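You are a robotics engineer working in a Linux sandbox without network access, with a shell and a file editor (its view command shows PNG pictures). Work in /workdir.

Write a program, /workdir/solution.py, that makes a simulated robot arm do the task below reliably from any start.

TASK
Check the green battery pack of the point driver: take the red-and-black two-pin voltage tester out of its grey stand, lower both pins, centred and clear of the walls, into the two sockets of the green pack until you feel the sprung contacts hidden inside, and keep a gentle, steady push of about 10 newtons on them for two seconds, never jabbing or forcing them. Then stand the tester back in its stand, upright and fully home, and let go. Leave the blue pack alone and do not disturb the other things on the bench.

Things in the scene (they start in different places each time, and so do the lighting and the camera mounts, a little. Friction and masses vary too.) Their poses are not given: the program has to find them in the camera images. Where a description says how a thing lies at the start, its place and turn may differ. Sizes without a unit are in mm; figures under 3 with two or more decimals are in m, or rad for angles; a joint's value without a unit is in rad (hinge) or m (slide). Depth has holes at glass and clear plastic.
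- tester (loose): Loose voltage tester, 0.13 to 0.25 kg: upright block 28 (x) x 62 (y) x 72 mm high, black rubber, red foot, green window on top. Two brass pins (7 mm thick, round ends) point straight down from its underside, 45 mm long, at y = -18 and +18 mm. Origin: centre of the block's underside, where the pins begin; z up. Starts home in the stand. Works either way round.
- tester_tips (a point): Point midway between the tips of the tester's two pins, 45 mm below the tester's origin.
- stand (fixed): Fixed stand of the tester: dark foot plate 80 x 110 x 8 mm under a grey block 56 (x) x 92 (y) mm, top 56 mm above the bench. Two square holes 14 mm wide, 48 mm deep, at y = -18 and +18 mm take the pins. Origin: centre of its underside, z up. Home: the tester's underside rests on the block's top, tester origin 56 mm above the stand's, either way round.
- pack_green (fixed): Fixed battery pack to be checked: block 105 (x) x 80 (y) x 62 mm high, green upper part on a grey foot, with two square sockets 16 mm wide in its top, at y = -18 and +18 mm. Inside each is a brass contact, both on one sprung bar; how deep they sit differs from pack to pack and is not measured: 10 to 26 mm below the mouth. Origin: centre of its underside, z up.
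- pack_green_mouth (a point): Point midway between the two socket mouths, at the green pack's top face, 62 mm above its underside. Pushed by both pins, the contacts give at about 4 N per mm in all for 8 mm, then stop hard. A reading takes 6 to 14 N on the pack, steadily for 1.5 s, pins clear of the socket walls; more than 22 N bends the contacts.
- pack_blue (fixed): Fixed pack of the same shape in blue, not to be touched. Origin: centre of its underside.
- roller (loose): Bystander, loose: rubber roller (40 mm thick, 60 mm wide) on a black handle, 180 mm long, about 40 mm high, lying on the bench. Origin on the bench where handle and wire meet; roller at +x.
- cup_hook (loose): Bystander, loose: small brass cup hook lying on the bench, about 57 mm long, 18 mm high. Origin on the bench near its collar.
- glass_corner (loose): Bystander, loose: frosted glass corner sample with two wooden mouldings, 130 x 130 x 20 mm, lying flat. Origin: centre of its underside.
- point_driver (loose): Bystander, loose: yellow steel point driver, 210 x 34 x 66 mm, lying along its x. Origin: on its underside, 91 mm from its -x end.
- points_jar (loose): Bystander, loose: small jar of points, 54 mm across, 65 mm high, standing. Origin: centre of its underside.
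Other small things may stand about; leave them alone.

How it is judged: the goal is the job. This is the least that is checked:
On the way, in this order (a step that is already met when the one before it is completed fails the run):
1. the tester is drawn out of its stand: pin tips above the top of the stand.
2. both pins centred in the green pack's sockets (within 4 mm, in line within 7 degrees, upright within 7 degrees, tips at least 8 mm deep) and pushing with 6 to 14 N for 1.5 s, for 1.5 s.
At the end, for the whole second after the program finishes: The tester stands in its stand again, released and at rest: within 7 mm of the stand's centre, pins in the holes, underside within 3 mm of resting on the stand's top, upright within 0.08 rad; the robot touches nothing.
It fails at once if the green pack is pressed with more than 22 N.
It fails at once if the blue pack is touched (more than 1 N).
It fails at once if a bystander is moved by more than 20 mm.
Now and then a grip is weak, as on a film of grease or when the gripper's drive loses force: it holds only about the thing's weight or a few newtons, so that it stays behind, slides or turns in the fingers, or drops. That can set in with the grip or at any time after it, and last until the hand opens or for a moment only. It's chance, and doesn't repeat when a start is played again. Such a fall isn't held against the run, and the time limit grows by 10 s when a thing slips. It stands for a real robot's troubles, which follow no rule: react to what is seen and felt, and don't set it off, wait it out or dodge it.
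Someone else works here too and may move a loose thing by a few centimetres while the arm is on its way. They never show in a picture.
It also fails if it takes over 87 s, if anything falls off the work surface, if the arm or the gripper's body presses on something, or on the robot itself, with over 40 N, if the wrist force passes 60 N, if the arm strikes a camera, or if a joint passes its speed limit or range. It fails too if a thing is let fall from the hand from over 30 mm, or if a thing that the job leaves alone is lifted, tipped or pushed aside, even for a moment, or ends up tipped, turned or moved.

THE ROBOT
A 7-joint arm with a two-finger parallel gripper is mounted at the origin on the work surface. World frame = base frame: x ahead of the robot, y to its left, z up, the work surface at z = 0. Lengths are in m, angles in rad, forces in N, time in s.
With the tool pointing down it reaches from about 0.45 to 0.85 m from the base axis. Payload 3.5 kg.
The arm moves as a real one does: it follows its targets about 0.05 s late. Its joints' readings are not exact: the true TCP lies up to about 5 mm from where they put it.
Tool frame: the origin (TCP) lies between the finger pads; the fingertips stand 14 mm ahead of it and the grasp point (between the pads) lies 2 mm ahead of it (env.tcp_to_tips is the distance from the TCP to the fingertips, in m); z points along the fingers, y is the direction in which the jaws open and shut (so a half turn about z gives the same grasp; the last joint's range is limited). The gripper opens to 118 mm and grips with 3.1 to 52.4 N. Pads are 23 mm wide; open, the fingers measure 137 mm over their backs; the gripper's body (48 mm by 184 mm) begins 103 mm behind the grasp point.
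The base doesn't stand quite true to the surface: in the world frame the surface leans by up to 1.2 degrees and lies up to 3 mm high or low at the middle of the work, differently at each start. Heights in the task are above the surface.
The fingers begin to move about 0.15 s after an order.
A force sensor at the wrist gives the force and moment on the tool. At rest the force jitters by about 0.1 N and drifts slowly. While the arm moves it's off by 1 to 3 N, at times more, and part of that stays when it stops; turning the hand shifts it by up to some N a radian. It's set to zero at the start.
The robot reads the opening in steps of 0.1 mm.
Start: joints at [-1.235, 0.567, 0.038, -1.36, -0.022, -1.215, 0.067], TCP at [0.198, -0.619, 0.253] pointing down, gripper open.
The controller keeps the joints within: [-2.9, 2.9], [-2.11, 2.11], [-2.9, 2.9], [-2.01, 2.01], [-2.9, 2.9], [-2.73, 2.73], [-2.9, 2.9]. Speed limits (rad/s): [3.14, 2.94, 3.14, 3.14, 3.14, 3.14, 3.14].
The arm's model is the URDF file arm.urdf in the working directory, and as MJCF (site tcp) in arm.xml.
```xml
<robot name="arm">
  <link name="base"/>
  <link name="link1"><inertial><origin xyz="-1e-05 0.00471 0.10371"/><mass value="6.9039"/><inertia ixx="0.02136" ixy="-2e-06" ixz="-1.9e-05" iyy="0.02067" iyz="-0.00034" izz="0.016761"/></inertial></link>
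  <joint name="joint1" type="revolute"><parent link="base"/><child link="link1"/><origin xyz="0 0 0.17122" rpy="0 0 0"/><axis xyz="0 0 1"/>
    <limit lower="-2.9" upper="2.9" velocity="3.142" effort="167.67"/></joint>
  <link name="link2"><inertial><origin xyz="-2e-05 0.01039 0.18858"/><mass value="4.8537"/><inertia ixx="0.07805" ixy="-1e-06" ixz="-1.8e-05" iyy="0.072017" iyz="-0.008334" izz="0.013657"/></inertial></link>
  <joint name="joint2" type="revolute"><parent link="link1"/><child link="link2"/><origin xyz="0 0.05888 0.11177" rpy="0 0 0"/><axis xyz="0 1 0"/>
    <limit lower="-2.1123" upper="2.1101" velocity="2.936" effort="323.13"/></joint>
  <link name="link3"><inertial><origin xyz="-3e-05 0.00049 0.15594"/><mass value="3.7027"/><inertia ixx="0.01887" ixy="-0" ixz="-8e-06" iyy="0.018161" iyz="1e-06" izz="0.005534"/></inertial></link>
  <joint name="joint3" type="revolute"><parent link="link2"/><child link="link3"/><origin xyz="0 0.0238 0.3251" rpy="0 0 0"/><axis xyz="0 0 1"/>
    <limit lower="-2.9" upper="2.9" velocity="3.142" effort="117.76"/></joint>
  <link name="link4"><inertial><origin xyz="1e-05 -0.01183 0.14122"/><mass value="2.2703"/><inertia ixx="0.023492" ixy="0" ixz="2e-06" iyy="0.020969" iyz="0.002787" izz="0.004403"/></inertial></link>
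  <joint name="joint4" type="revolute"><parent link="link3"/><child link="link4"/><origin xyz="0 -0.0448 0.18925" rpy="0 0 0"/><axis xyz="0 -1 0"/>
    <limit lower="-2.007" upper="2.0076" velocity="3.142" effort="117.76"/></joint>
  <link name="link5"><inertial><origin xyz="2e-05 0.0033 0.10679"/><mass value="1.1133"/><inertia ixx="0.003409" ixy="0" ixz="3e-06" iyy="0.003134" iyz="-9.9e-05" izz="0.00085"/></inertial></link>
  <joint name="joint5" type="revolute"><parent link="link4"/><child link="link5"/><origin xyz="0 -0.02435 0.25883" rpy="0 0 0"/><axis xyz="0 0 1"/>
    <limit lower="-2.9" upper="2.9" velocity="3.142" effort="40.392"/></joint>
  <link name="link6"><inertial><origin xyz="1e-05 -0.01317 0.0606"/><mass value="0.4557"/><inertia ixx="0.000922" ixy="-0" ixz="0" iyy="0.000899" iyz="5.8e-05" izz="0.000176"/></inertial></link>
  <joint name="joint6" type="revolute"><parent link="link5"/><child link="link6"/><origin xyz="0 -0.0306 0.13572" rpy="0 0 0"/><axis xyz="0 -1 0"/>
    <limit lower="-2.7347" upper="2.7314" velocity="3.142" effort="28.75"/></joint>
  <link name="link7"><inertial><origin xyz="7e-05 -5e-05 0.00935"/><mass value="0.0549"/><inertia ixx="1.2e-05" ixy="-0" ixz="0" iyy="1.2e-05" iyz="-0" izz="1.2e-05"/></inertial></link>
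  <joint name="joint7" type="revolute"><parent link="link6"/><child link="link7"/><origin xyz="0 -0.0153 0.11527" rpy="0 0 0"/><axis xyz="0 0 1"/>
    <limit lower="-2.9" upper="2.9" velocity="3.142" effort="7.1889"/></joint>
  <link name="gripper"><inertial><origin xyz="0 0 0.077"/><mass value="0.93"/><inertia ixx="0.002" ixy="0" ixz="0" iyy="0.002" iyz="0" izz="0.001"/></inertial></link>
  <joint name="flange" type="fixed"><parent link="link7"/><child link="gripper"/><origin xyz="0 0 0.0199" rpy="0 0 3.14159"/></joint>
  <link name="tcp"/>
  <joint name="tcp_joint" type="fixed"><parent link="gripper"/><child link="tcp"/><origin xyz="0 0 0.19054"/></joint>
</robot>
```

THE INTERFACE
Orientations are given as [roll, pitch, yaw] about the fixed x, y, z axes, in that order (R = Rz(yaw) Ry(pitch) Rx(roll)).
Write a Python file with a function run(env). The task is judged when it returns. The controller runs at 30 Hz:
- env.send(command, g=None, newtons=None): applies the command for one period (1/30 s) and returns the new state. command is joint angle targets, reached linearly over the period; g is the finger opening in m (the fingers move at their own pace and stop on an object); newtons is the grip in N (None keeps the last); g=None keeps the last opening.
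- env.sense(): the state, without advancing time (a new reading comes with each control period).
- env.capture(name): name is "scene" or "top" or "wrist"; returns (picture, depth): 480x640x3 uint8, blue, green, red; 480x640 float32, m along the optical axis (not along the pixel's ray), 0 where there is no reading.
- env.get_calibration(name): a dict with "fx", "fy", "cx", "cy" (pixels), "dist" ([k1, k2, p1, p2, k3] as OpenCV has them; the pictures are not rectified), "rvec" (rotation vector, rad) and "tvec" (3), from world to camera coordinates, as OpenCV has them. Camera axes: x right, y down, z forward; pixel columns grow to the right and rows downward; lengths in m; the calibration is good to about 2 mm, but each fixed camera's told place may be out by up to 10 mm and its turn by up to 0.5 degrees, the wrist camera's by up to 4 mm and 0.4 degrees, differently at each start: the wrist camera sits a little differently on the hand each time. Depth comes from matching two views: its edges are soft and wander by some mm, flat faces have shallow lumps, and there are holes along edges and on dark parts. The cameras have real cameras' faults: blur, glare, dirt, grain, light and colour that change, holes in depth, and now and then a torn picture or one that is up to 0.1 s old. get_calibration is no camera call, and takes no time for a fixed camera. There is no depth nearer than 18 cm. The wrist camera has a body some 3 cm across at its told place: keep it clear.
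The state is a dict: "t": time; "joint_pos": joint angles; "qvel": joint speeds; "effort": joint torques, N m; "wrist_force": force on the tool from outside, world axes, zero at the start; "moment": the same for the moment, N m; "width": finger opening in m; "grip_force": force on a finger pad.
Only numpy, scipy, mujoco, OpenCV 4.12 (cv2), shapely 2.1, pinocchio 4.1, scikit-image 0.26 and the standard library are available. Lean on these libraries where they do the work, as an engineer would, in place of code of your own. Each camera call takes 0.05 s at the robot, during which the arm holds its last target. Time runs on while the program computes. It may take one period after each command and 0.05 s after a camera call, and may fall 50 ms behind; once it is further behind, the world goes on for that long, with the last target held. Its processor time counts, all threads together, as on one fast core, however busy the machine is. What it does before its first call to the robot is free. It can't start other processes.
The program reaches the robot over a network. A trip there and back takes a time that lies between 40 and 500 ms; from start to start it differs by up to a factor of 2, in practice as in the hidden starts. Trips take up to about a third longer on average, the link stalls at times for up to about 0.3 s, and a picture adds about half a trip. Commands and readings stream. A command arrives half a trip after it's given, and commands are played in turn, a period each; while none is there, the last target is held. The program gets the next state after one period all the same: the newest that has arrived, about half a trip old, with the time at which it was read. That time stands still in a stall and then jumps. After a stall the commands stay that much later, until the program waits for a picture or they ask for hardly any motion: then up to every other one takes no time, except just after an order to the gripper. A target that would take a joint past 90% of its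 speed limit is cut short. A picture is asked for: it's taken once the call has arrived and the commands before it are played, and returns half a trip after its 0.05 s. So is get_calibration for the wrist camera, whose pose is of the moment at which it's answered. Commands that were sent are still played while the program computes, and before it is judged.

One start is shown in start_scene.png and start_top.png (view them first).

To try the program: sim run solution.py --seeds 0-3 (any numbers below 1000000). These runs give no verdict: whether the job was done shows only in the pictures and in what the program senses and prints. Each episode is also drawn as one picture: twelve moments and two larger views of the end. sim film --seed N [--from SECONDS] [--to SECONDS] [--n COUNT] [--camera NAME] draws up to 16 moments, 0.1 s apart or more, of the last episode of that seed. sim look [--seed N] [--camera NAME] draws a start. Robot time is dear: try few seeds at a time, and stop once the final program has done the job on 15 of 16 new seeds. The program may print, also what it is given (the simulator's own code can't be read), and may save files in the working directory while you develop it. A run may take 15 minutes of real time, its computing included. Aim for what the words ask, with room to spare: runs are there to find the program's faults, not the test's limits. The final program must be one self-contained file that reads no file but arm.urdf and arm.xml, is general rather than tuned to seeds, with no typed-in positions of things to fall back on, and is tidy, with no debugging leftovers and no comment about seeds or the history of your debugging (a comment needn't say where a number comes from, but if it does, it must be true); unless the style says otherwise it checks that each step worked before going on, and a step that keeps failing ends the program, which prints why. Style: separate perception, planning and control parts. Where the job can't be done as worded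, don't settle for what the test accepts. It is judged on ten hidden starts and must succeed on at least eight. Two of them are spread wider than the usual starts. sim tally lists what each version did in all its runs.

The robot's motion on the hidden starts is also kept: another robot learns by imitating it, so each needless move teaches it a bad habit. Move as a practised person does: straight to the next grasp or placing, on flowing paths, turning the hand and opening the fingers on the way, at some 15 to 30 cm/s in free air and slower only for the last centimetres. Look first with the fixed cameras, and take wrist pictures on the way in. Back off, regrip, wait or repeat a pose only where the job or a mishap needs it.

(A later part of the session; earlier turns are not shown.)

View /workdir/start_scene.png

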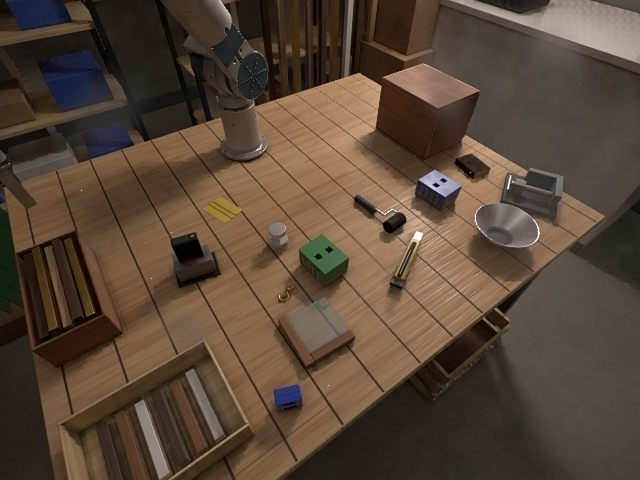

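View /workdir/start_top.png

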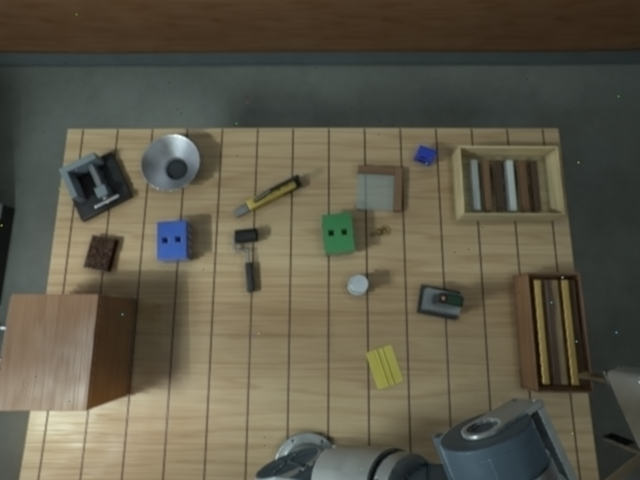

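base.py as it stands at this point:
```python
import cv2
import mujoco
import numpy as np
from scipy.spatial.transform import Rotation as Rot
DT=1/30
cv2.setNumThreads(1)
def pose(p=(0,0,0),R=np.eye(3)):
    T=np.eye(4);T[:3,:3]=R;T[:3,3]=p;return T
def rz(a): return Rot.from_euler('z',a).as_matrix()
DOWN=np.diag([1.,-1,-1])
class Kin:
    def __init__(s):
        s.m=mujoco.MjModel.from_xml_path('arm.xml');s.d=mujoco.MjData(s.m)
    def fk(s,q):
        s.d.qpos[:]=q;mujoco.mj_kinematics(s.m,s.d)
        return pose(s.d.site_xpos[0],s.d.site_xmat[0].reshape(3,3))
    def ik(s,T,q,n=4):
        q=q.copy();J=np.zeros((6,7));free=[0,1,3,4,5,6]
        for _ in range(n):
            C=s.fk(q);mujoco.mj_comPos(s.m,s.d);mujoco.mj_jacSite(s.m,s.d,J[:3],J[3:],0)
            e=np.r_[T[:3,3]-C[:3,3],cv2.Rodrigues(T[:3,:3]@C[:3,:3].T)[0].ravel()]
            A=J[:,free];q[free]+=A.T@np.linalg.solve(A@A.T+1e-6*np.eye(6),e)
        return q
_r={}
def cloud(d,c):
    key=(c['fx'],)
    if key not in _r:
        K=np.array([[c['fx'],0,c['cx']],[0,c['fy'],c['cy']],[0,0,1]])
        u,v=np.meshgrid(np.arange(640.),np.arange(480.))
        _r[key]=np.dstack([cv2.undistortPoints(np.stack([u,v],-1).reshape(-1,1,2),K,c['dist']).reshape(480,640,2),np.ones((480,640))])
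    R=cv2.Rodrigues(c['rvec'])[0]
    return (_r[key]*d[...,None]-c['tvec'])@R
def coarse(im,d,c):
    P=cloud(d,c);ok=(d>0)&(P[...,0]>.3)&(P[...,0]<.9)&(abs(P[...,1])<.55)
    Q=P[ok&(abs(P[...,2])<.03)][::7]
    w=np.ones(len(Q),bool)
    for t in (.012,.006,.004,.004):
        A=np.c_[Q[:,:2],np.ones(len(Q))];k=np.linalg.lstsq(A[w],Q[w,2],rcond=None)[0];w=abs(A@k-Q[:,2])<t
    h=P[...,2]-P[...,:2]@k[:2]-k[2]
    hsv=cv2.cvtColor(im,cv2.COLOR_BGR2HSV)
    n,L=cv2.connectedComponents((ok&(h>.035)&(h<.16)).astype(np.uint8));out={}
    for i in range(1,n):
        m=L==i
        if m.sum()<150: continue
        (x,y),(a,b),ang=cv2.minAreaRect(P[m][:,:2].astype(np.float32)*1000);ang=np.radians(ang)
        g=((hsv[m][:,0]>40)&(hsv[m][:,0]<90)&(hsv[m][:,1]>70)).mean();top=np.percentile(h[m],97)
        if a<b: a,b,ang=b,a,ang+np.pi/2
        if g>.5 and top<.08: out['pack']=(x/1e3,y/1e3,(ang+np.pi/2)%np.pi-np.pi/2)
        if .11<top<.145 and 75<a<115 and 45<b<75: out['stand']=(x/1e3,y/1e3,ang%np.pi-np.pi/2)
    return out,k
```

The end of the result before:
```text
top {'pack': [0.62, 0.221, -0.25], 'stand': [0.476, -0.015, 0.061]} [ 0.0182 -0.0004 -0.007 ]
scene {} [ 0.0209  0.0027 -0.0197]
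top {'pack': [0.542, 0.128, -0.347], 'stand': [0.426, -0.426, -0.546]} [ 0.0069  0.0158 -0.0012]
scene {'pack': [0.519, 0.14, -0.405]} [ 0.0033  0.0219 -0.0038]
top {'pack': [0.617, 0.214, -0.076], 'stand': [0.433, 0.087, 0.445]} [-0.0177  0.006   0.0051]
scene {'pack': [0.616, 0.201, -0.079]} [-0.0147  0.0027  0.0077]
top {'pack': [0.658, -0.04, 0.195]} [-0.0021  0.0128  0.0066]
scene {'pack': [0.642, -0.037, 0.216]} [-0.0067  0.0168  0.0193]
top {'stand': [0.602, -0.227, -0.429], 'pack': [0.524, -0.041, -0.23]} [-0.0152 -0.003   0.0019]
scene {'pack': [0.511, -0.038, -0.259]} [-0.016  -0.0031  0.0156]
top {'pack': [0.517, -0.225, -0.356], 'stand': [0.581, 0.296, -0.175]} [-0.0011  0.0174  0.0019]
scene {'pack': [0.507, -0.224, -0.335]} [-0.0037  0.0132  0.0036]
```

```bash
cd /workdir; sed -i 's/75<a<115 and 45<b<75/75<a<125 and 45<b<85/' base.py probe2.py; sim run probe2.py --seeds 0-3
```

```text
seed 0: ran (20.55 s)
  peaks (forces smoothed over 0.04 s; joint_speed as a share of its limit): {'wrist_N': 1.75, 'joint_speed': 0.27}
  printed:
    {'pack': (0.6584803466796875, -0.040270084381103514, np.float64(0.19521942844078688)), 'stand': (0.5019404602050781, 0.4285651550292969, np.float64(-0.46060702633465467))} [-0.00205119  0.01282589  0.00658144]
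    data/q9261.pkl
seed 1: ran (16.92 s, 0.07 s of it while the program computed)
  peaks (forces smoothed over 0.04 s; joint_speed as a share of its limit): {'wrist_N': 1.65, 'joint_speed': 0.29}
  printed:
    {'pack': (0.6172614135742187, 0.21386236572265624, np.float64(-0.0757783846054414)), 'stand': (0.4325626220703125, 0.08711590576171875, np.float64(0.44470302777886506))} [-0.01765455  0.00604988  0.00507105]
    data/q7544.pkl
seed 2: ran (16.07 s, 0.12 s of it while the program computed)
  peaks (forces smoothed over 0.04 s; joint_speed as a share of its limit): {'wrist_N': 1.72, 'joint_speed': 0.35}
  printed:
    {'pack': (0.5415446166992187, 0.12790997314453126, np.float64(-0.34710922594598514)), 'stand': (0.42610736083984374, -0.4264598693847656, np.float64(-0.5464409080049901))} [ 0.00689004  0.01576278 -0.00116365]
    data/q0062.pkl
seed 3: ran (15.82 s, 0.07 s of it while the program computed)
  peaks (forces smoothed over 0.04 s; joint_speed as a share of its limit): {'wrist_N': 1.62, 'joint_speed': 0.22}
  printed:
    {'pack': (0.61959326171875, 0.22068576049804686, np.float64(-0.2500670979329147)), 'stand': (0.47633517456054686, -0.015371604919433594, np.float64(0.06113173514049475))} [ 0.01820905 -0.0003536  -0.00697165]
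    data/q6489.pkl
seed 0 drawn, picture: /workdir/pics/film_10_0.png
seed 1 drawn, picture: /workdir/pics/film_10_1.png
seed 2 drawn, picture: /workdir/pics/film_10_2.png
seed 3 drawn, picture: /workdir/pics/film_10_3.png
4 run
```

```bash
cd /workdir; cat > v3.py <<'E'
import pickle,glob
from base import *
F=sorted(glob.glob('data/q*.pkl'));D=[pickle.load(open(f,'rb')) for f in F]
def hv(d,c):
    P=cloud(d,c);h=cv2.applyColorMap(np.clip((P[...,2]+.02)/.18*255,0,255).astype(np.uint8),cv2.COLORMAP_TURBO);h[d==0]=0;return h
for name,tags in (('a',['stand0','stand2']),('b',['pack0','pack1'])):
    rows=[]
    for log,caps in D:
        C={c[0]:c for c in caps}
        rows.append(np.hstack([C[tags[0]][2],hv(*C[tags[0]][3:5]),C[tags[1]][2]]))
    cv2.imwrite(f'pics/{name}.png',np.vstack(rows))
K=Kin()
log,caps=D[0]
np.set_printoptions(precision=2,suppress=True,linewidth=150)
for i,(tag,q,s) in enumerate(log):
    if i%6==0: print(tag,'%.2f'%s['t'],K.fk(q)[:3,3]*1e3,(K.fk(s['joint_pos'])[:3,3]-K.fk(q)[:3,3])*1e3,s['wrist_force'],s['moment'],s['width'])
for log,caps in D:
  for c in caps[2:]:
    R=cv2.Rodrigues(c[4]['rvec'])[0];Tc=pose(-R.T@c[4]['tvec'],R.T)
    print(c[0],(np.linalg.inv(K.fk(c[5]['joint_pos']))@Tc)[:3,3]*1e3,(np.linalg.inv(K.fk(c[6]))@Tc)[:3,3]*1e3)
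E
python v3.py
```

View /workdir/pics/a.png

View /workdir/pics/b.png

```text
tostand 0.86 [ 197.8  -618.85  251.71] [-0.27 -0.17  0.79] [ 0.19 -0.03 -0.16] [ 0.02  0.   -0.  ] 0.117936
tostand 1.06 [ 210.34 -612.47  249.16] [-12.77  -6.54   3.35] [-0.86 -0.38  0.09] [-0.02  0.06 -0.01] 0.117936
tostand 1.24 [ 237.49 -597.42  243.49] [-27.56 -17.09   7.61] [-0.4  -0.08  0.29] [-0.03  0.04 -0.01] 0.117936
tostand 1.46 [ 273.51 -574.64  235.64] [-32.6  -22.69   9.06] [ 0.2  -0.01 -0.85] [-0.01  0.03 -0.02] 0.117936
tostand 1.66 [ 312.78 -545.6   226.55] [-34.64 -27.97  10.07] [-0.65 -0.58 -0.21] [ 0.   -0.01 -0.  ] 0.117936
tostand 1.86 [ 350.43 -512.83  217.15] [-32.52 -30.97  10.28] [-0.16 -0.66 -0.32] [0.   0.01 0.  ] 0.117936
tostand 2.05 [ 382.71 -479.97  208.37] [-30.32 -33.61  10.43] [ 0.18 -0.71  0.12] [-0.01 -0.02 -0.  ] 0.117936
tostand 2.27 [ 407.09 -451.46  201.15] [-19.94 -26.51   8.25] [ 0.48 -0.49 -0.16] [ 0.01 -0.03 -0.01] 0.117936
tostand 2.46 [ 421.97 -432.14  196.42] [-12.15 -19.09   6.26] [-0.44 -0.52 -0.29] [ 0.02 -0.02  0.02] 0.117936
tostand 3.04 [ 426.11 -426.46  195.05] [ 0.15 -0.5   0.57] [-0.34 -0.34  0.1 ] [-0.   -0.    0.01] 0.117936
 3.59 [ 426.11 -426.46  192.83] [0.24 0.25 2.4 ] [-0.19 -0.66 -0.  ] [0.02 0.   0.  ] 0.117936
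 3.80 [ 426.11 -426.46  172.83] [ 0.77 -0.5  20.21] [-0.23 -0.13  1.49] [ 0.03  0.   -0.  ] 0.117936
 4.00 [ 426.11 -426.46  165.05] [0.09 0.19 5.44] [-0.01  0.17 -0.51] [0.01 0.   0.02] 0.08150400000000001
 4.19 [ 426.11 -426.46  165.05] [-0.35  0.56 -1.25] [-0.33 -0.33  0.11] [0.01 0.02 0.01] 0.070272
 4.78 [ 426.11 -426.46  178.01] [ -0.34   0.55 -14.2 ] [ 0.06 -0.39  0.2 ] [ 0.01 -0.01 -0.01] 0.069984
 4.98 [ 426.11 -426.46  211.35] [ -1.73   1.35 -32.64] [-0.58 -0.63 -2.07] [ 0.01  0.   -0.01] 0.060624000000000004
 5.17 [ 426.11 -426.46  215.05] [-0.55 -0.54 -2.33] [-0.49 -0.39  1.05] [-0.    0.01  0.01] 0.031392
 5.38 [ 426.11 -426.46  215.05] [-0.68 -0.51  0.84] [-0.42 -0.06 -0.16] [0.01 0.   0.04] 0.029952
topack 5.57 [ 429.98 -421.15  215.05] [-4.22 -5.26  0.94] [-0.46 -0.25  0.03] [ 0.03 -0.01  0.01] 0.029952
topack 5.77 [ 440.6  -405.92  215.03] [-10.32 -16.22   1.08] [-0.55 -1.06  0.42] [-0.01  0.03  0.  ] 0.029952
topack 5.97 [ 456.09 -381.69  215.01] [-13.54 -22.93  -0.75] [-0.64 -0.37 -0.36] [-0.01 -0.01  0.01] 0.029952
topack 6.17 [ 474.32 -349.33  214.98] [-16.15 -28.99  -0.55] [-0.37 -0.22  0.35] [-0.02 -0.01 -0.01] 0.029952
topack 6.38 [ 493.06 -309.87  214.95] [-15.65 -33.51   0.05] [-0.61 -0.38 -0.5 ] [-0.01 -0.01  0.  ] 0.029952
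topack 6.58 [ 510.27 -264.61  214.91] [-15.   -40.15   0.03] [ 0.18 -0.78 -0.85] [-0.01  0.    0.03] 0.029952
topack 6.78 [ 524.26 -215.13  214.87] [-12.07 -43.8    0.06] [ 0.04  0.09 -0.31] [-0.01 -0.02  0.02] 0.029952
topack 6.97 [ 533.82 -163.27  214.83] [ -8.11 -45.8    0.08] [-0.58 -0.94 -0.26] [-0.01 -0.01  0.01] 0.029952
topack 7.17 [ 538.38 -111.    214.79] [ -3.66 -46.01   0.11] [ 0.41 -0.26 -0.05] [ 0.02 -0.01  0.01] 0.029952
topack 7.38 [537.96 -60.31 214.75] [  0.72 -44.45   0.14] [-0.52 -0.21  0.43] [ 0.03 -0.01  0.  ] 0.029952
topack 7.58 [533.22 -13.04 214.71] [  4.48 -41.24   0.16] [ 0.5  -0.54  0.48] [ 0.   -0.02  0.01] 0.029952
topack 7.78 [525.26  29.21 214.67] [  6.91 -34.76   0.18] [-1.04 -0.3  -0.44] [ 0.02 -0.02  0.  ] 0.029952
topack 7.98 [515.58  65.13 214.64] [  8.2  -29.22   0.2 ] [-0.51  0.    0.38] [0.03 0.01 0.02] 0.029952
topack 8.18 [505.82  93.71 214.62] [  8.48 -24.15   0.21] [-0.29 -0.51  0.12] [ 0.02 -0.01  0.01] 0.029952
topack 8.37 [497.65 114.13 214.6 ] [  7.34 -17.89   0.14] [-0.46 -0.14  0.08] [ 0.03 -0.01  0.02] 0.029952
topack 8.57 [492.59 125.63 214.59] [ 4.13 -9.27  0.08] [-0.11 -0.39 -0.58] [0.02 0.   0.01] 0.029952
 9.13 [495.24 127.99 212.36] [-3.79  0.16  2.25] [-0.14 -0.39 -0.05] [ 0.   -0.01 -0.  ] 0.029952
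 9.32 [528.56 128.12 192.36] [-34.04   0.81  19.9 ] [-1.84 -0.36  0.84] [-0.    0.15  0.  ] 0.029952
 9.53 [541.54 127.91 184.58] [-12.45   3.02   4.93] [ 0.84 -0.53 -0.69] [ 0.   -0.07  0.01] 0.029952
 9.74 [541.54 127.91 184.58] [-2.37  1.56 -2.77] [-0.09 -0.49  0.25] [-0.   -0.    0.02] 0.029952
down 10.31 [541.54 127.91 182.51] [0.07 0.1  1.94] [-0.2  -0.31 -0.09] [ 0.03 -0.    0.  ] 0.029952
down 10.51 [541.54 127.91 173.6 ] [ 1.85  0.53 10.88] [-0.29 -0.28  0.12] [0.01 0.01 0.01] 0.029952
down 10.69 [541.54 127.91 161.49] [ 3.18  0.88 15.07] [0.26 0.19 0.39] [ 0.   -0.01  0.01] 0.029952
down 10.89 [541.54 127.91 150.45] [ 0.91  0.19 10.46] [-0.32 -0.41  0.5 ] [0.01 0.02 0.01] 0.029952
down 11.10 [541.54 127.91 144.72] [ 0.24 -0.03  4.36] [-0.58 -0.15 -0.02] [ 0.02  0.01 -0.01] 0.029952
down 11.29 [541.54 127.91 144.58] [ 0.01 -0.11 -0.23] [-0.31 -0.21  0.09] [0.03 0.02 0.02] 0.029952
creep 11.49 [541.54 127.91 144.57] [ 0.02 -0.12 -0.25] [-0.42 -0.26  0.1 ] [ 0.   -0.01 -0.01] 0.029952
creep 11.70 [541.54 127.91 144.09] [ 0.02 -0.12  0.23] [-0.27 -0.3   0.17] [-0.  0.  0.] 0.029952
creep 11.90 [541.54 127.91 142.99] [0.38 0.   1.34] [-0.32 -0.39  0.37] [0.01 0.   0.  ] 0.029952
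creep 12.11 [541.54 127.91 141.38] [ 0.06 -0.07  1.91] [-0.23 -0.25 -0.09] [ 0.01 -0.01  0.01] 0.029952
creep 12.31 [541.54 127.91 139.4 ] [-0.03 -0.05  1.72] [-0.05 -0.4  -0.05] [ 0. -0.  0.] 0.029952
creep 12.51 [541.54 127.91 137.16] [ 0.07 -0.23  1.91] [-0.17 -0.55  0.14] [-0.   -0.    0.01] 0.029952
creep 12.71 [541.54 127.91 134.78] [ 0.05 -0.18  1.99] [-0.16 -0.54  0.33] [ 0.   -0.01  0.01] 0.029952
creep 12.90 [541.54 127.91 132.4 ] [ 0.02 -0.13  2.08] [-0.35 -0.19  0.06] [-0.02 -0.02 -0.  ] 0.029952
creep 13.10 [541.54 127.91 130.13] [-0.01 -0.07  1.96] [-0.13 -0.2   0.22] [ 0.   -0.01  0.01] 0.029952
creep 13.30 [541.54 127.91 128.09] [ 0.08 -0.25  1.77] [-0.43 -0.11  0.28] [ 0.01 -0.01  0.03] 0.029952
creep 13.50 [541.54 127.91 126.41] [ 0.05 -0.21  1.44] [-0.2  -0.39  0.13] [ 0. -0.  0.] 0.029952
creep 13.71 [541.54 127.91 125.22] [ 0.04 -0.16  0.95] [-0.37 -0.3   0.07] [ 0.01 -0.01  0.01] 0.029952
creep 13.91 [541.54 127.91 124.63] [ 0.02 -0.14  0.43] [-0.22 -0.29 -0.  ] [ 0.01 -0.01  0.02] 0.029952
creep 14.10 [541.54 127.91 124.58] [ 0.01 -0.13 -0.  ] [-0.01 -0.36  0.06] [ 0.01 -0.01 -0.01] 0.029952
creep 14.31 [541.54 127.91 124.58] [ 0.02 -0.12 -0.02] [ 0.   -0.35 -0.07] [ 0.04 -0.02  0.  ] 0.029952
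creep 14.51 [541.54 127.91 124.58] [ 0.02 -0.12 -0.02] [-0.19 -0.22 -0.09] [ 0.02 -0.    0.01] 0.029952
w0 [  78.43    2.16 -171.55] [  78.27    2.17 -172.37]
stand0 [  78.37    2.5  -171.15] [  78.88    1.99 -172.15]
stand1 [  77.98    2.02 -171.52] [  78.35    2.22 -171.69]
stand2 [  78.43    2.16 -171.55] [  78.2     2.35 -170.29]
pack0 [  78.44    2.16 -171.55] [  78.24    2.3  -171.58]
pack1 [  78.58    1.92 -171.84] [  78.32    2.32 -171.26]
w0 [  78.42    2.16 -171.57] [  78.27    2.16 -172.37]
stand0 [  78.44    2.16 -171.55] [  78.28    2.16 -171.58]
stand1 [  78.43    2.16 -171.55] [  78.28    2.16 -171.58]
stand2 [  78.47    2.12 -171.58] [  78.32    2.48 -170.21]
pack0 [  78.49    2.06 -171.65] [  77.82    2.42 -170.89]
pack1 [  78.63    2.08 -171.79] [  77.99    2.02 -171.57]
w0 [  78.43    2.15 -171.55] [  78.43    2.16 -171.55]
stand0 [  78.43    2.16 -171.54] [  78.63    0.24 -173.06]
stand1 [  78.43    2.17 -171.54] [  78.63    0.27 -173.03]
stand2 [  78.46    2.14 -171.57] [  81.62  -15.5  -183.08]
pack0 [  78.59    2.02 -171.71] [  79.11    2.34 -169.53]
pack1 [  78.75    2.08 -171.78] [  78.11    1.83 -171.81]
w0 [  78.43    2.15 -171.55] [  78.27    2.16 -172.36]
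stand0 [  78.43    2.15 -171.55] [  78.49    1.99 -171.54]
stand1 [  78.43    2.15 -171.55] [  78.49    1.99 -171.54]
stand2 [  78.43    2.16 -171.55] [  78.45    1.85 -169.59]
pack0 [  78.37    2.4  -171.66] [  78.62    1.99 -171.53]
pack1 [  77.96    1.9  -171.92] [  78.55    2.29 -171.23]
```

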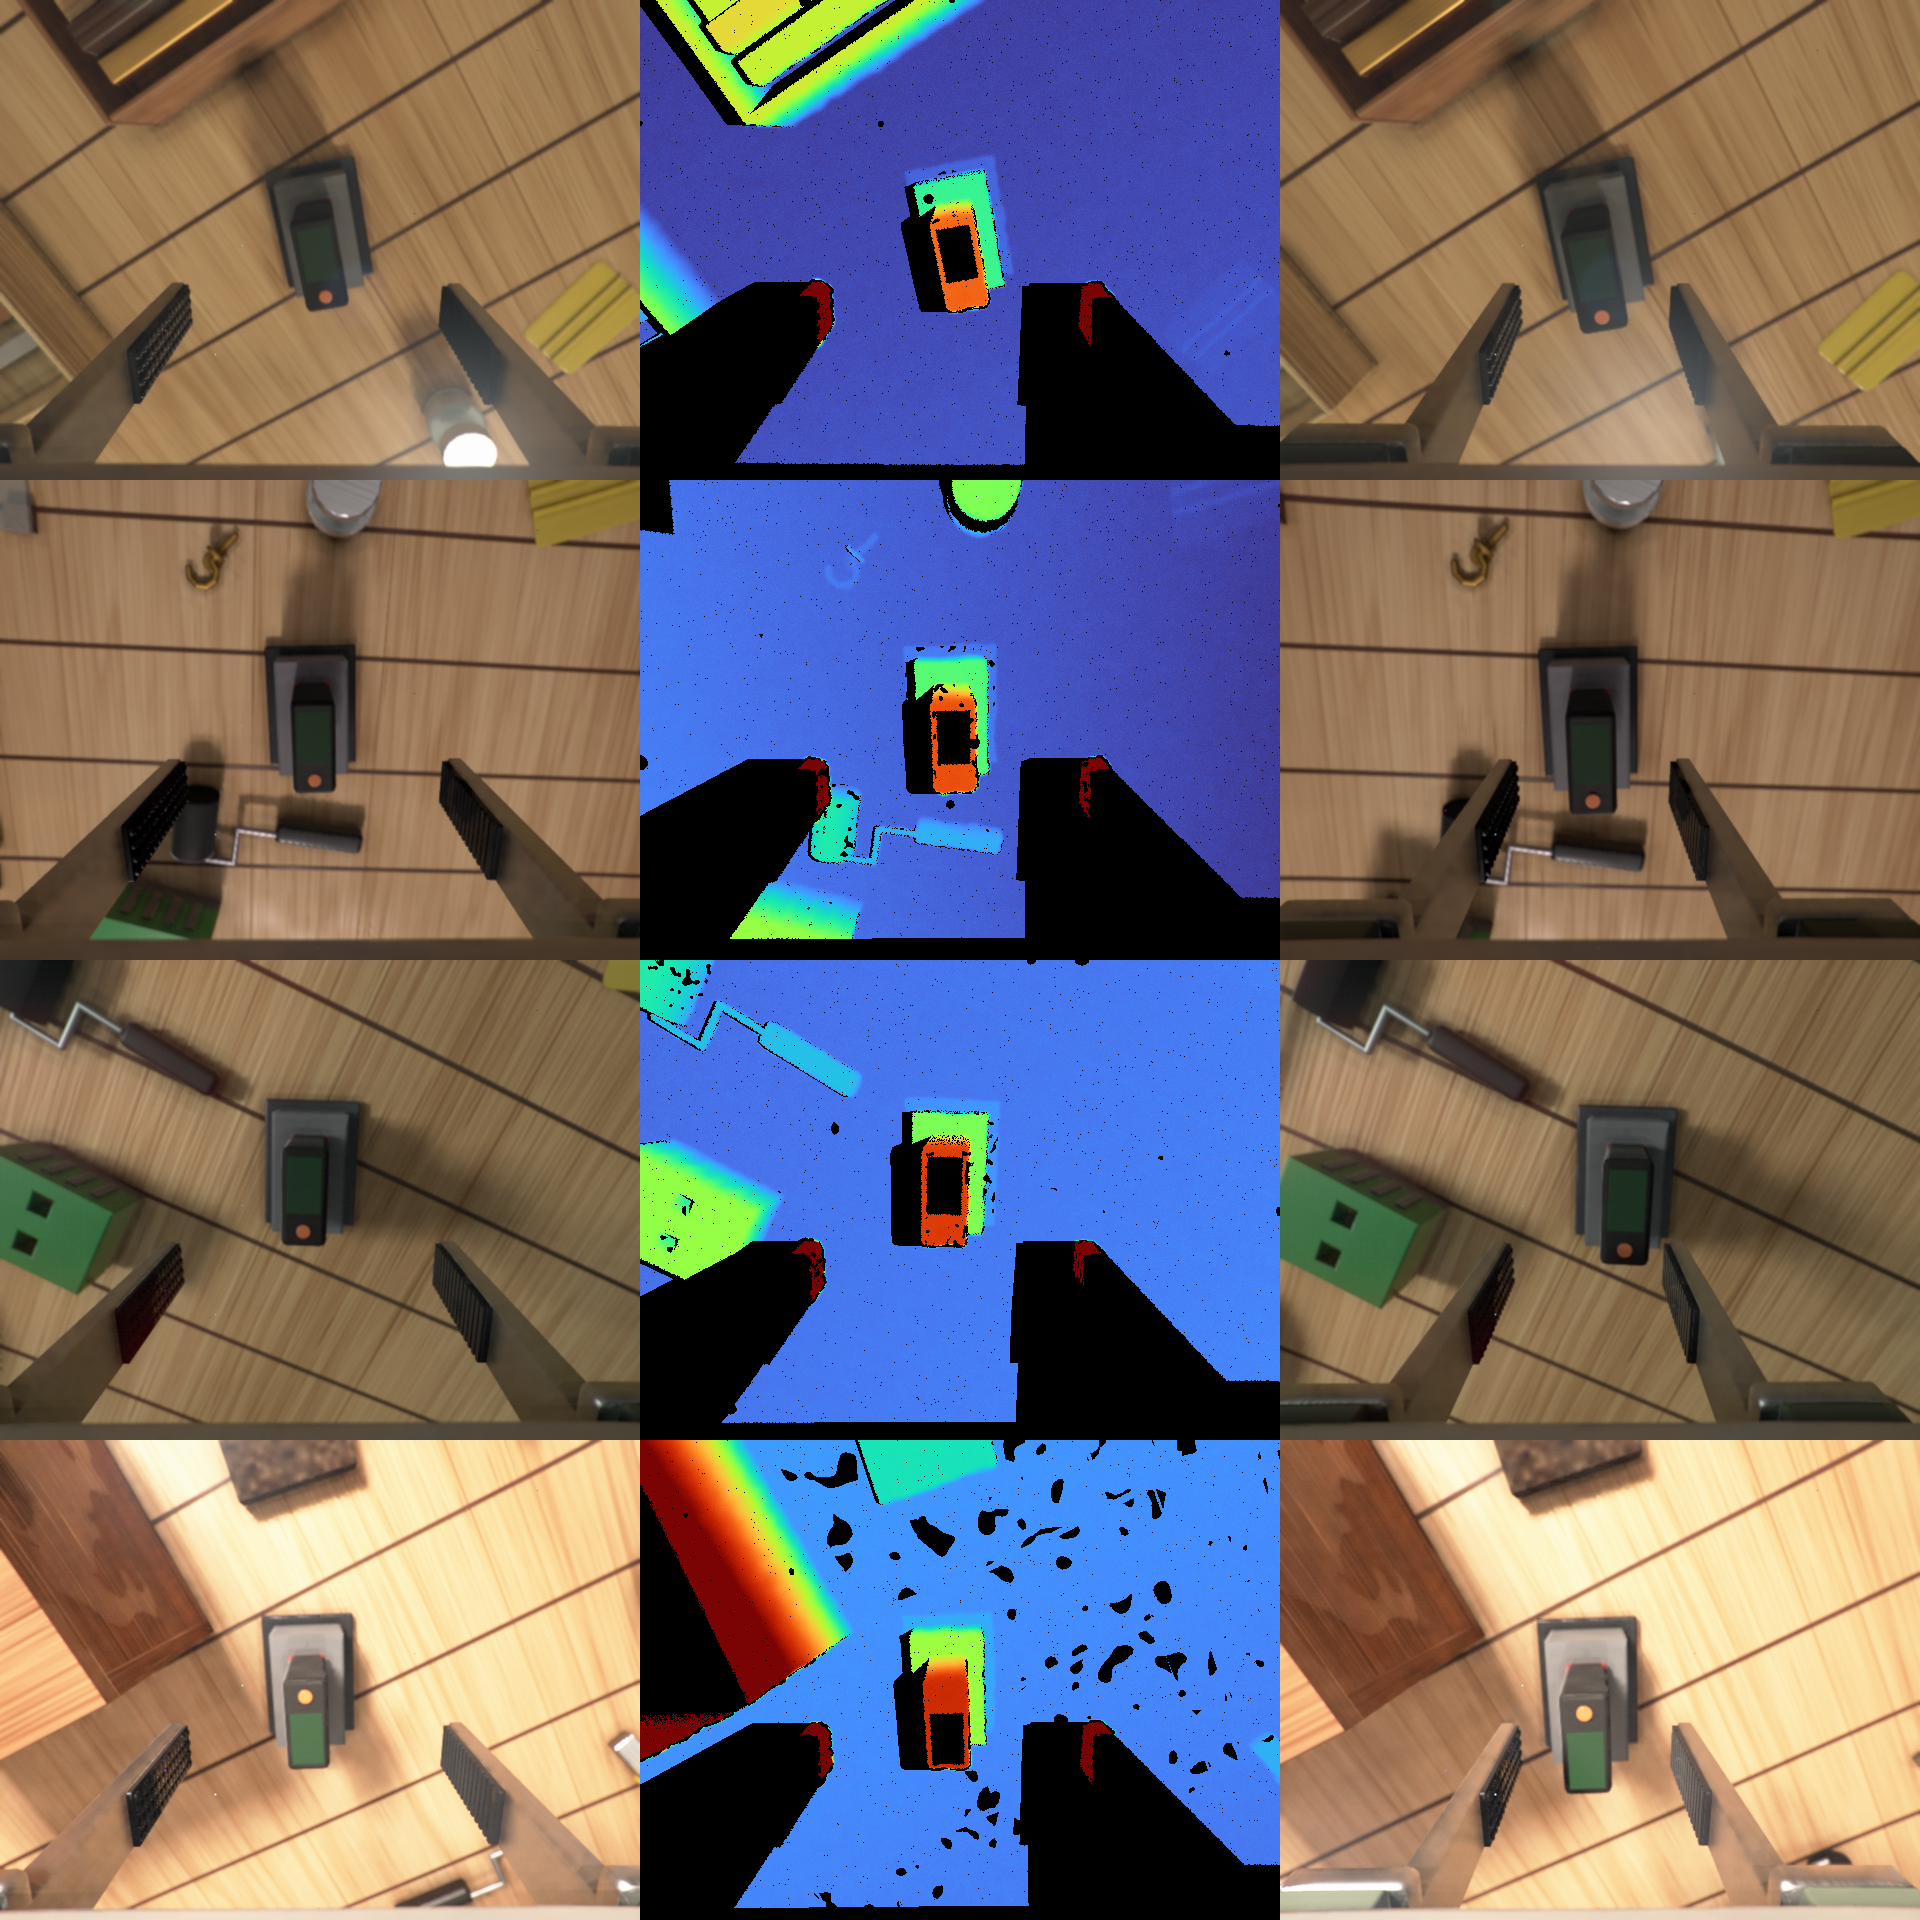

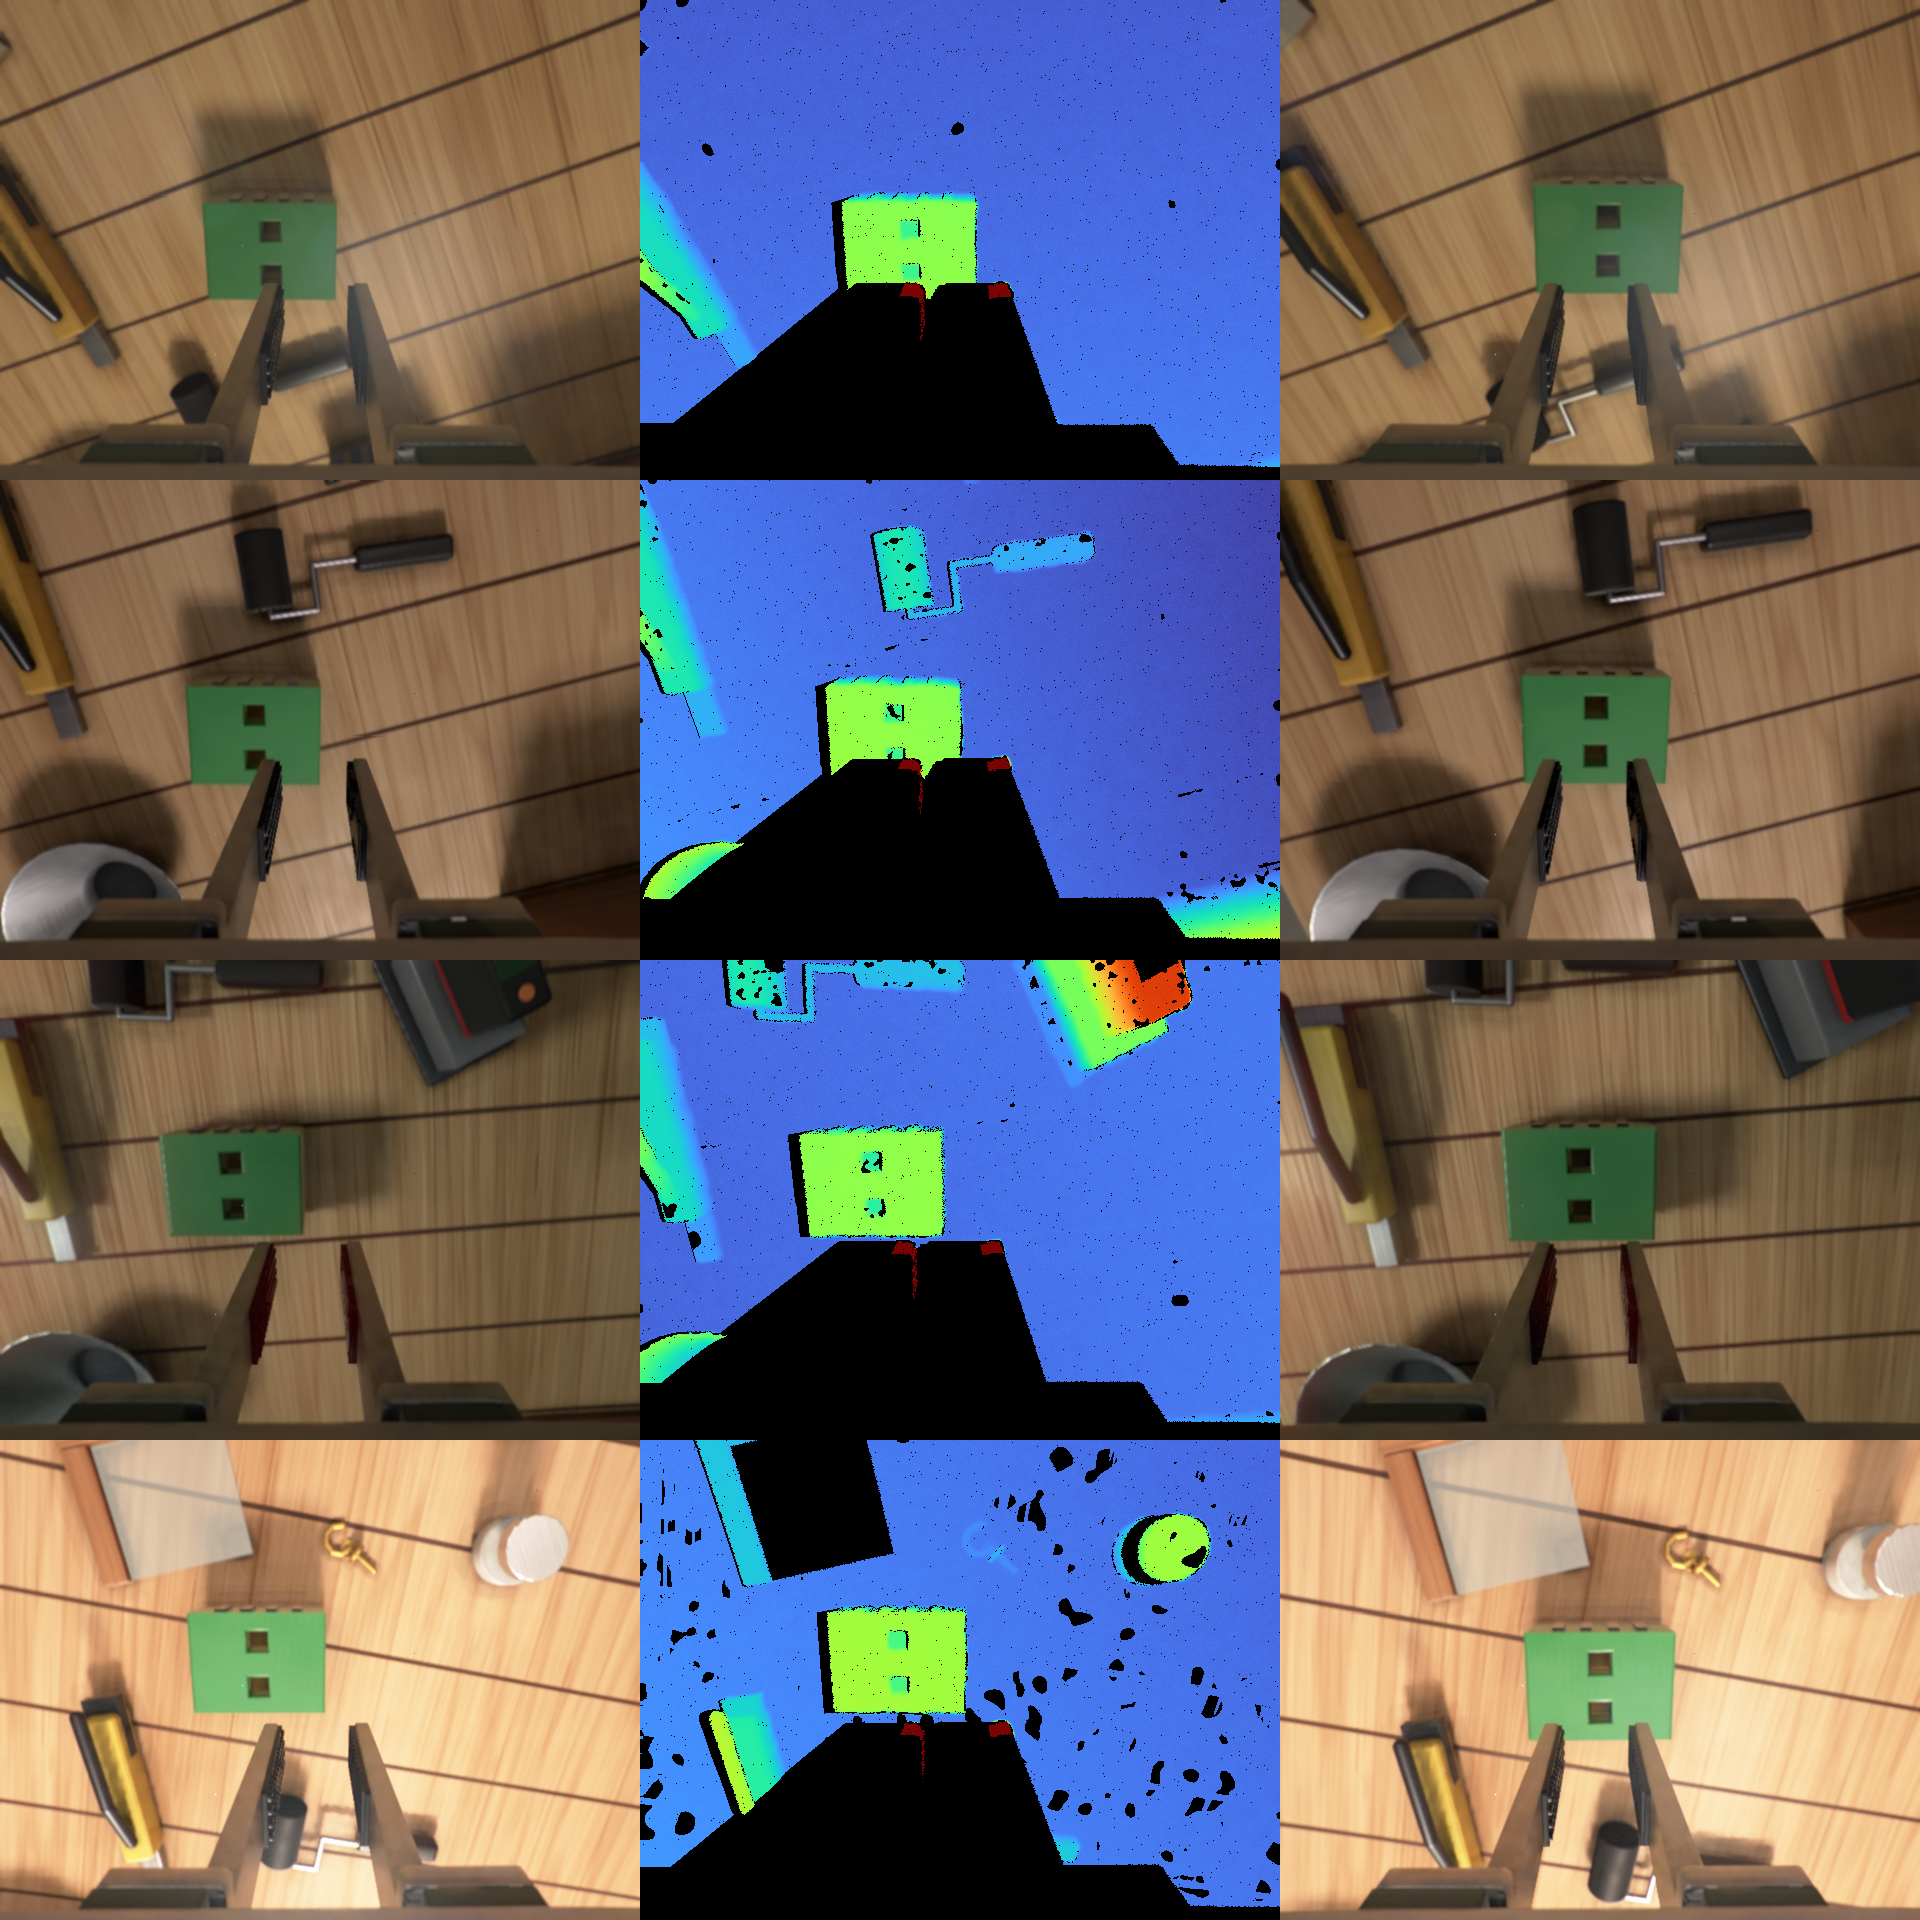

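```bash
cd /workdir; cat > v4.py <<'E'
from base import *
np.set_printoptions(precision=2,suppress=True,linewidth=150)
K=Kin()
for r in (.40,.42,.44,.46,.48,.5,.55):
  for z in (.10,.2):
    T=pose((r,0,z),rz(-np.pi/2)@DOWN);out=[]
    for sg in (-1,1):
      q=K.ik(T,np.array([0,.3,0,-1.9,0,-.9,1.5]),30);row=[]
      for j3 in np.arange(0,1.61,.05):
        q[2]=sg*j3;q=K.ik(T,q,10)
        if round(j3*100)%40==0: row.append(q[3])
        if round(j3*100)==80: q8=q.copy()
      out+=row[::sg]
    print(r,z,np.array(out),q8)
E
python v4.py
```

```text
0.4 0.1 [-1.96 -1.97 -2.02 -2.11 -2.21 -2.21 -2.3  -2.38 -2.44 -2.49] [-0.55  0.32  0.8  -2.38 -0.42 -0.58  2.15]
0.4 0.2 [-1.86 -1.89 -1.94 -2.02 -2.09 -2.09 -2.17 -2.23 -2.28 -2.31] [-0.61  0.1   0.8  -2.23 -0.1  -0.84  1.83]
0.42 0.1 [-1.91 -1.92 -1.98 -2.06 -2.16 -2.16 -2.25 -2.33 -2.4  -2.44] [-0.55  0.35  0.8  -2.33 -0.44 -0.61  2.16]
0.42 0.2 [-1.81 -1.84 -1.89 -1.97 -2.05 -2.05 -2.12 -2.19 -2.24 -2.28] [-0.6   0.15  0.8  -2.19 -0.14 -0.85  1.86]
0.44 0.1 [-1.86 -1.87 -1.92 -2.01 -2.11 -2.11 -2.2  -2.28 -2.35 -2.39] [-0.55  0.38  0.8  -2.28 -0.46 -0.64  2.17]
0.44 0.2 [-1.77 -1.79 -1.84 -1.92 -2.   -2.   -2.08 -2.15 -2.2  -2.24] [-0.59  0.19  0.8  -2.15 -0.17 -0.87  1.89]
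0.46 0.1 [-1.81 -1.82 -1.87 -1.96 -2.06 -2.06 -2.15 -2.24 -2.3  -2.34] [-0.54  0.41  0.8  -2.24 -0.48 -0.67  2.17]
0.46 0.2 [-1.72 -1.74 -1.79 -1.87 -1.95 -1.95 -2.03 -2.1  -2.16 -2.2 ] [-0.58  0.22  0.8  -2.1  -0.21 -0.89  1.91]
0.48 0.1 [-1.76 -1.77 -1.82 -1.91 -2.   -2.   -2.1  -2.19 -2.25 -2.29] [-0.54  0.44  0.8  -2.19 -0.49 -0.7   2.17]
0.48 0.2 [-1.67 -1.69 -1.74 -1.82 -1.9  -1.9  -1.98 -2.06 -2.12 -2.16] [-0.57  0.26  0.8  -2.06 -0.24 -0.91  1.93]
0.5 0.1 [-1.71 -1.72 -1.77 -1.85 -1.95 -1.95 -2.05 -2.13 -2.2  -2.24] [-0.53  0.47  0.8  -2.13 -0.51 -0.73  2.17]
0.5 0.2 [-1.62 -1.64 -1.69 -1.77 -1.85 -1.85 -1.93 -2.01 -2.07 -2.12] [-0.56  0.3   0.8  -2.01 -0.27 -0.94  1.95]
0.55 0.1 [-1.57 -1.58 -1.63 -1.72 -1.82 -1.82 -1.91 -2.   -2.07 -2.11] [-0.52  0.55  0.8  -2.   -0.54 -0.81  2.17]
0.55 0.2 [-1.48 -1.5  -1.56 -1.63 -1.72 -1.72 -1.81 -1.88 -1.95 -1.99] [-0.53  0.39  0.8  -1.88 -0.33 -1.    1.99]
```

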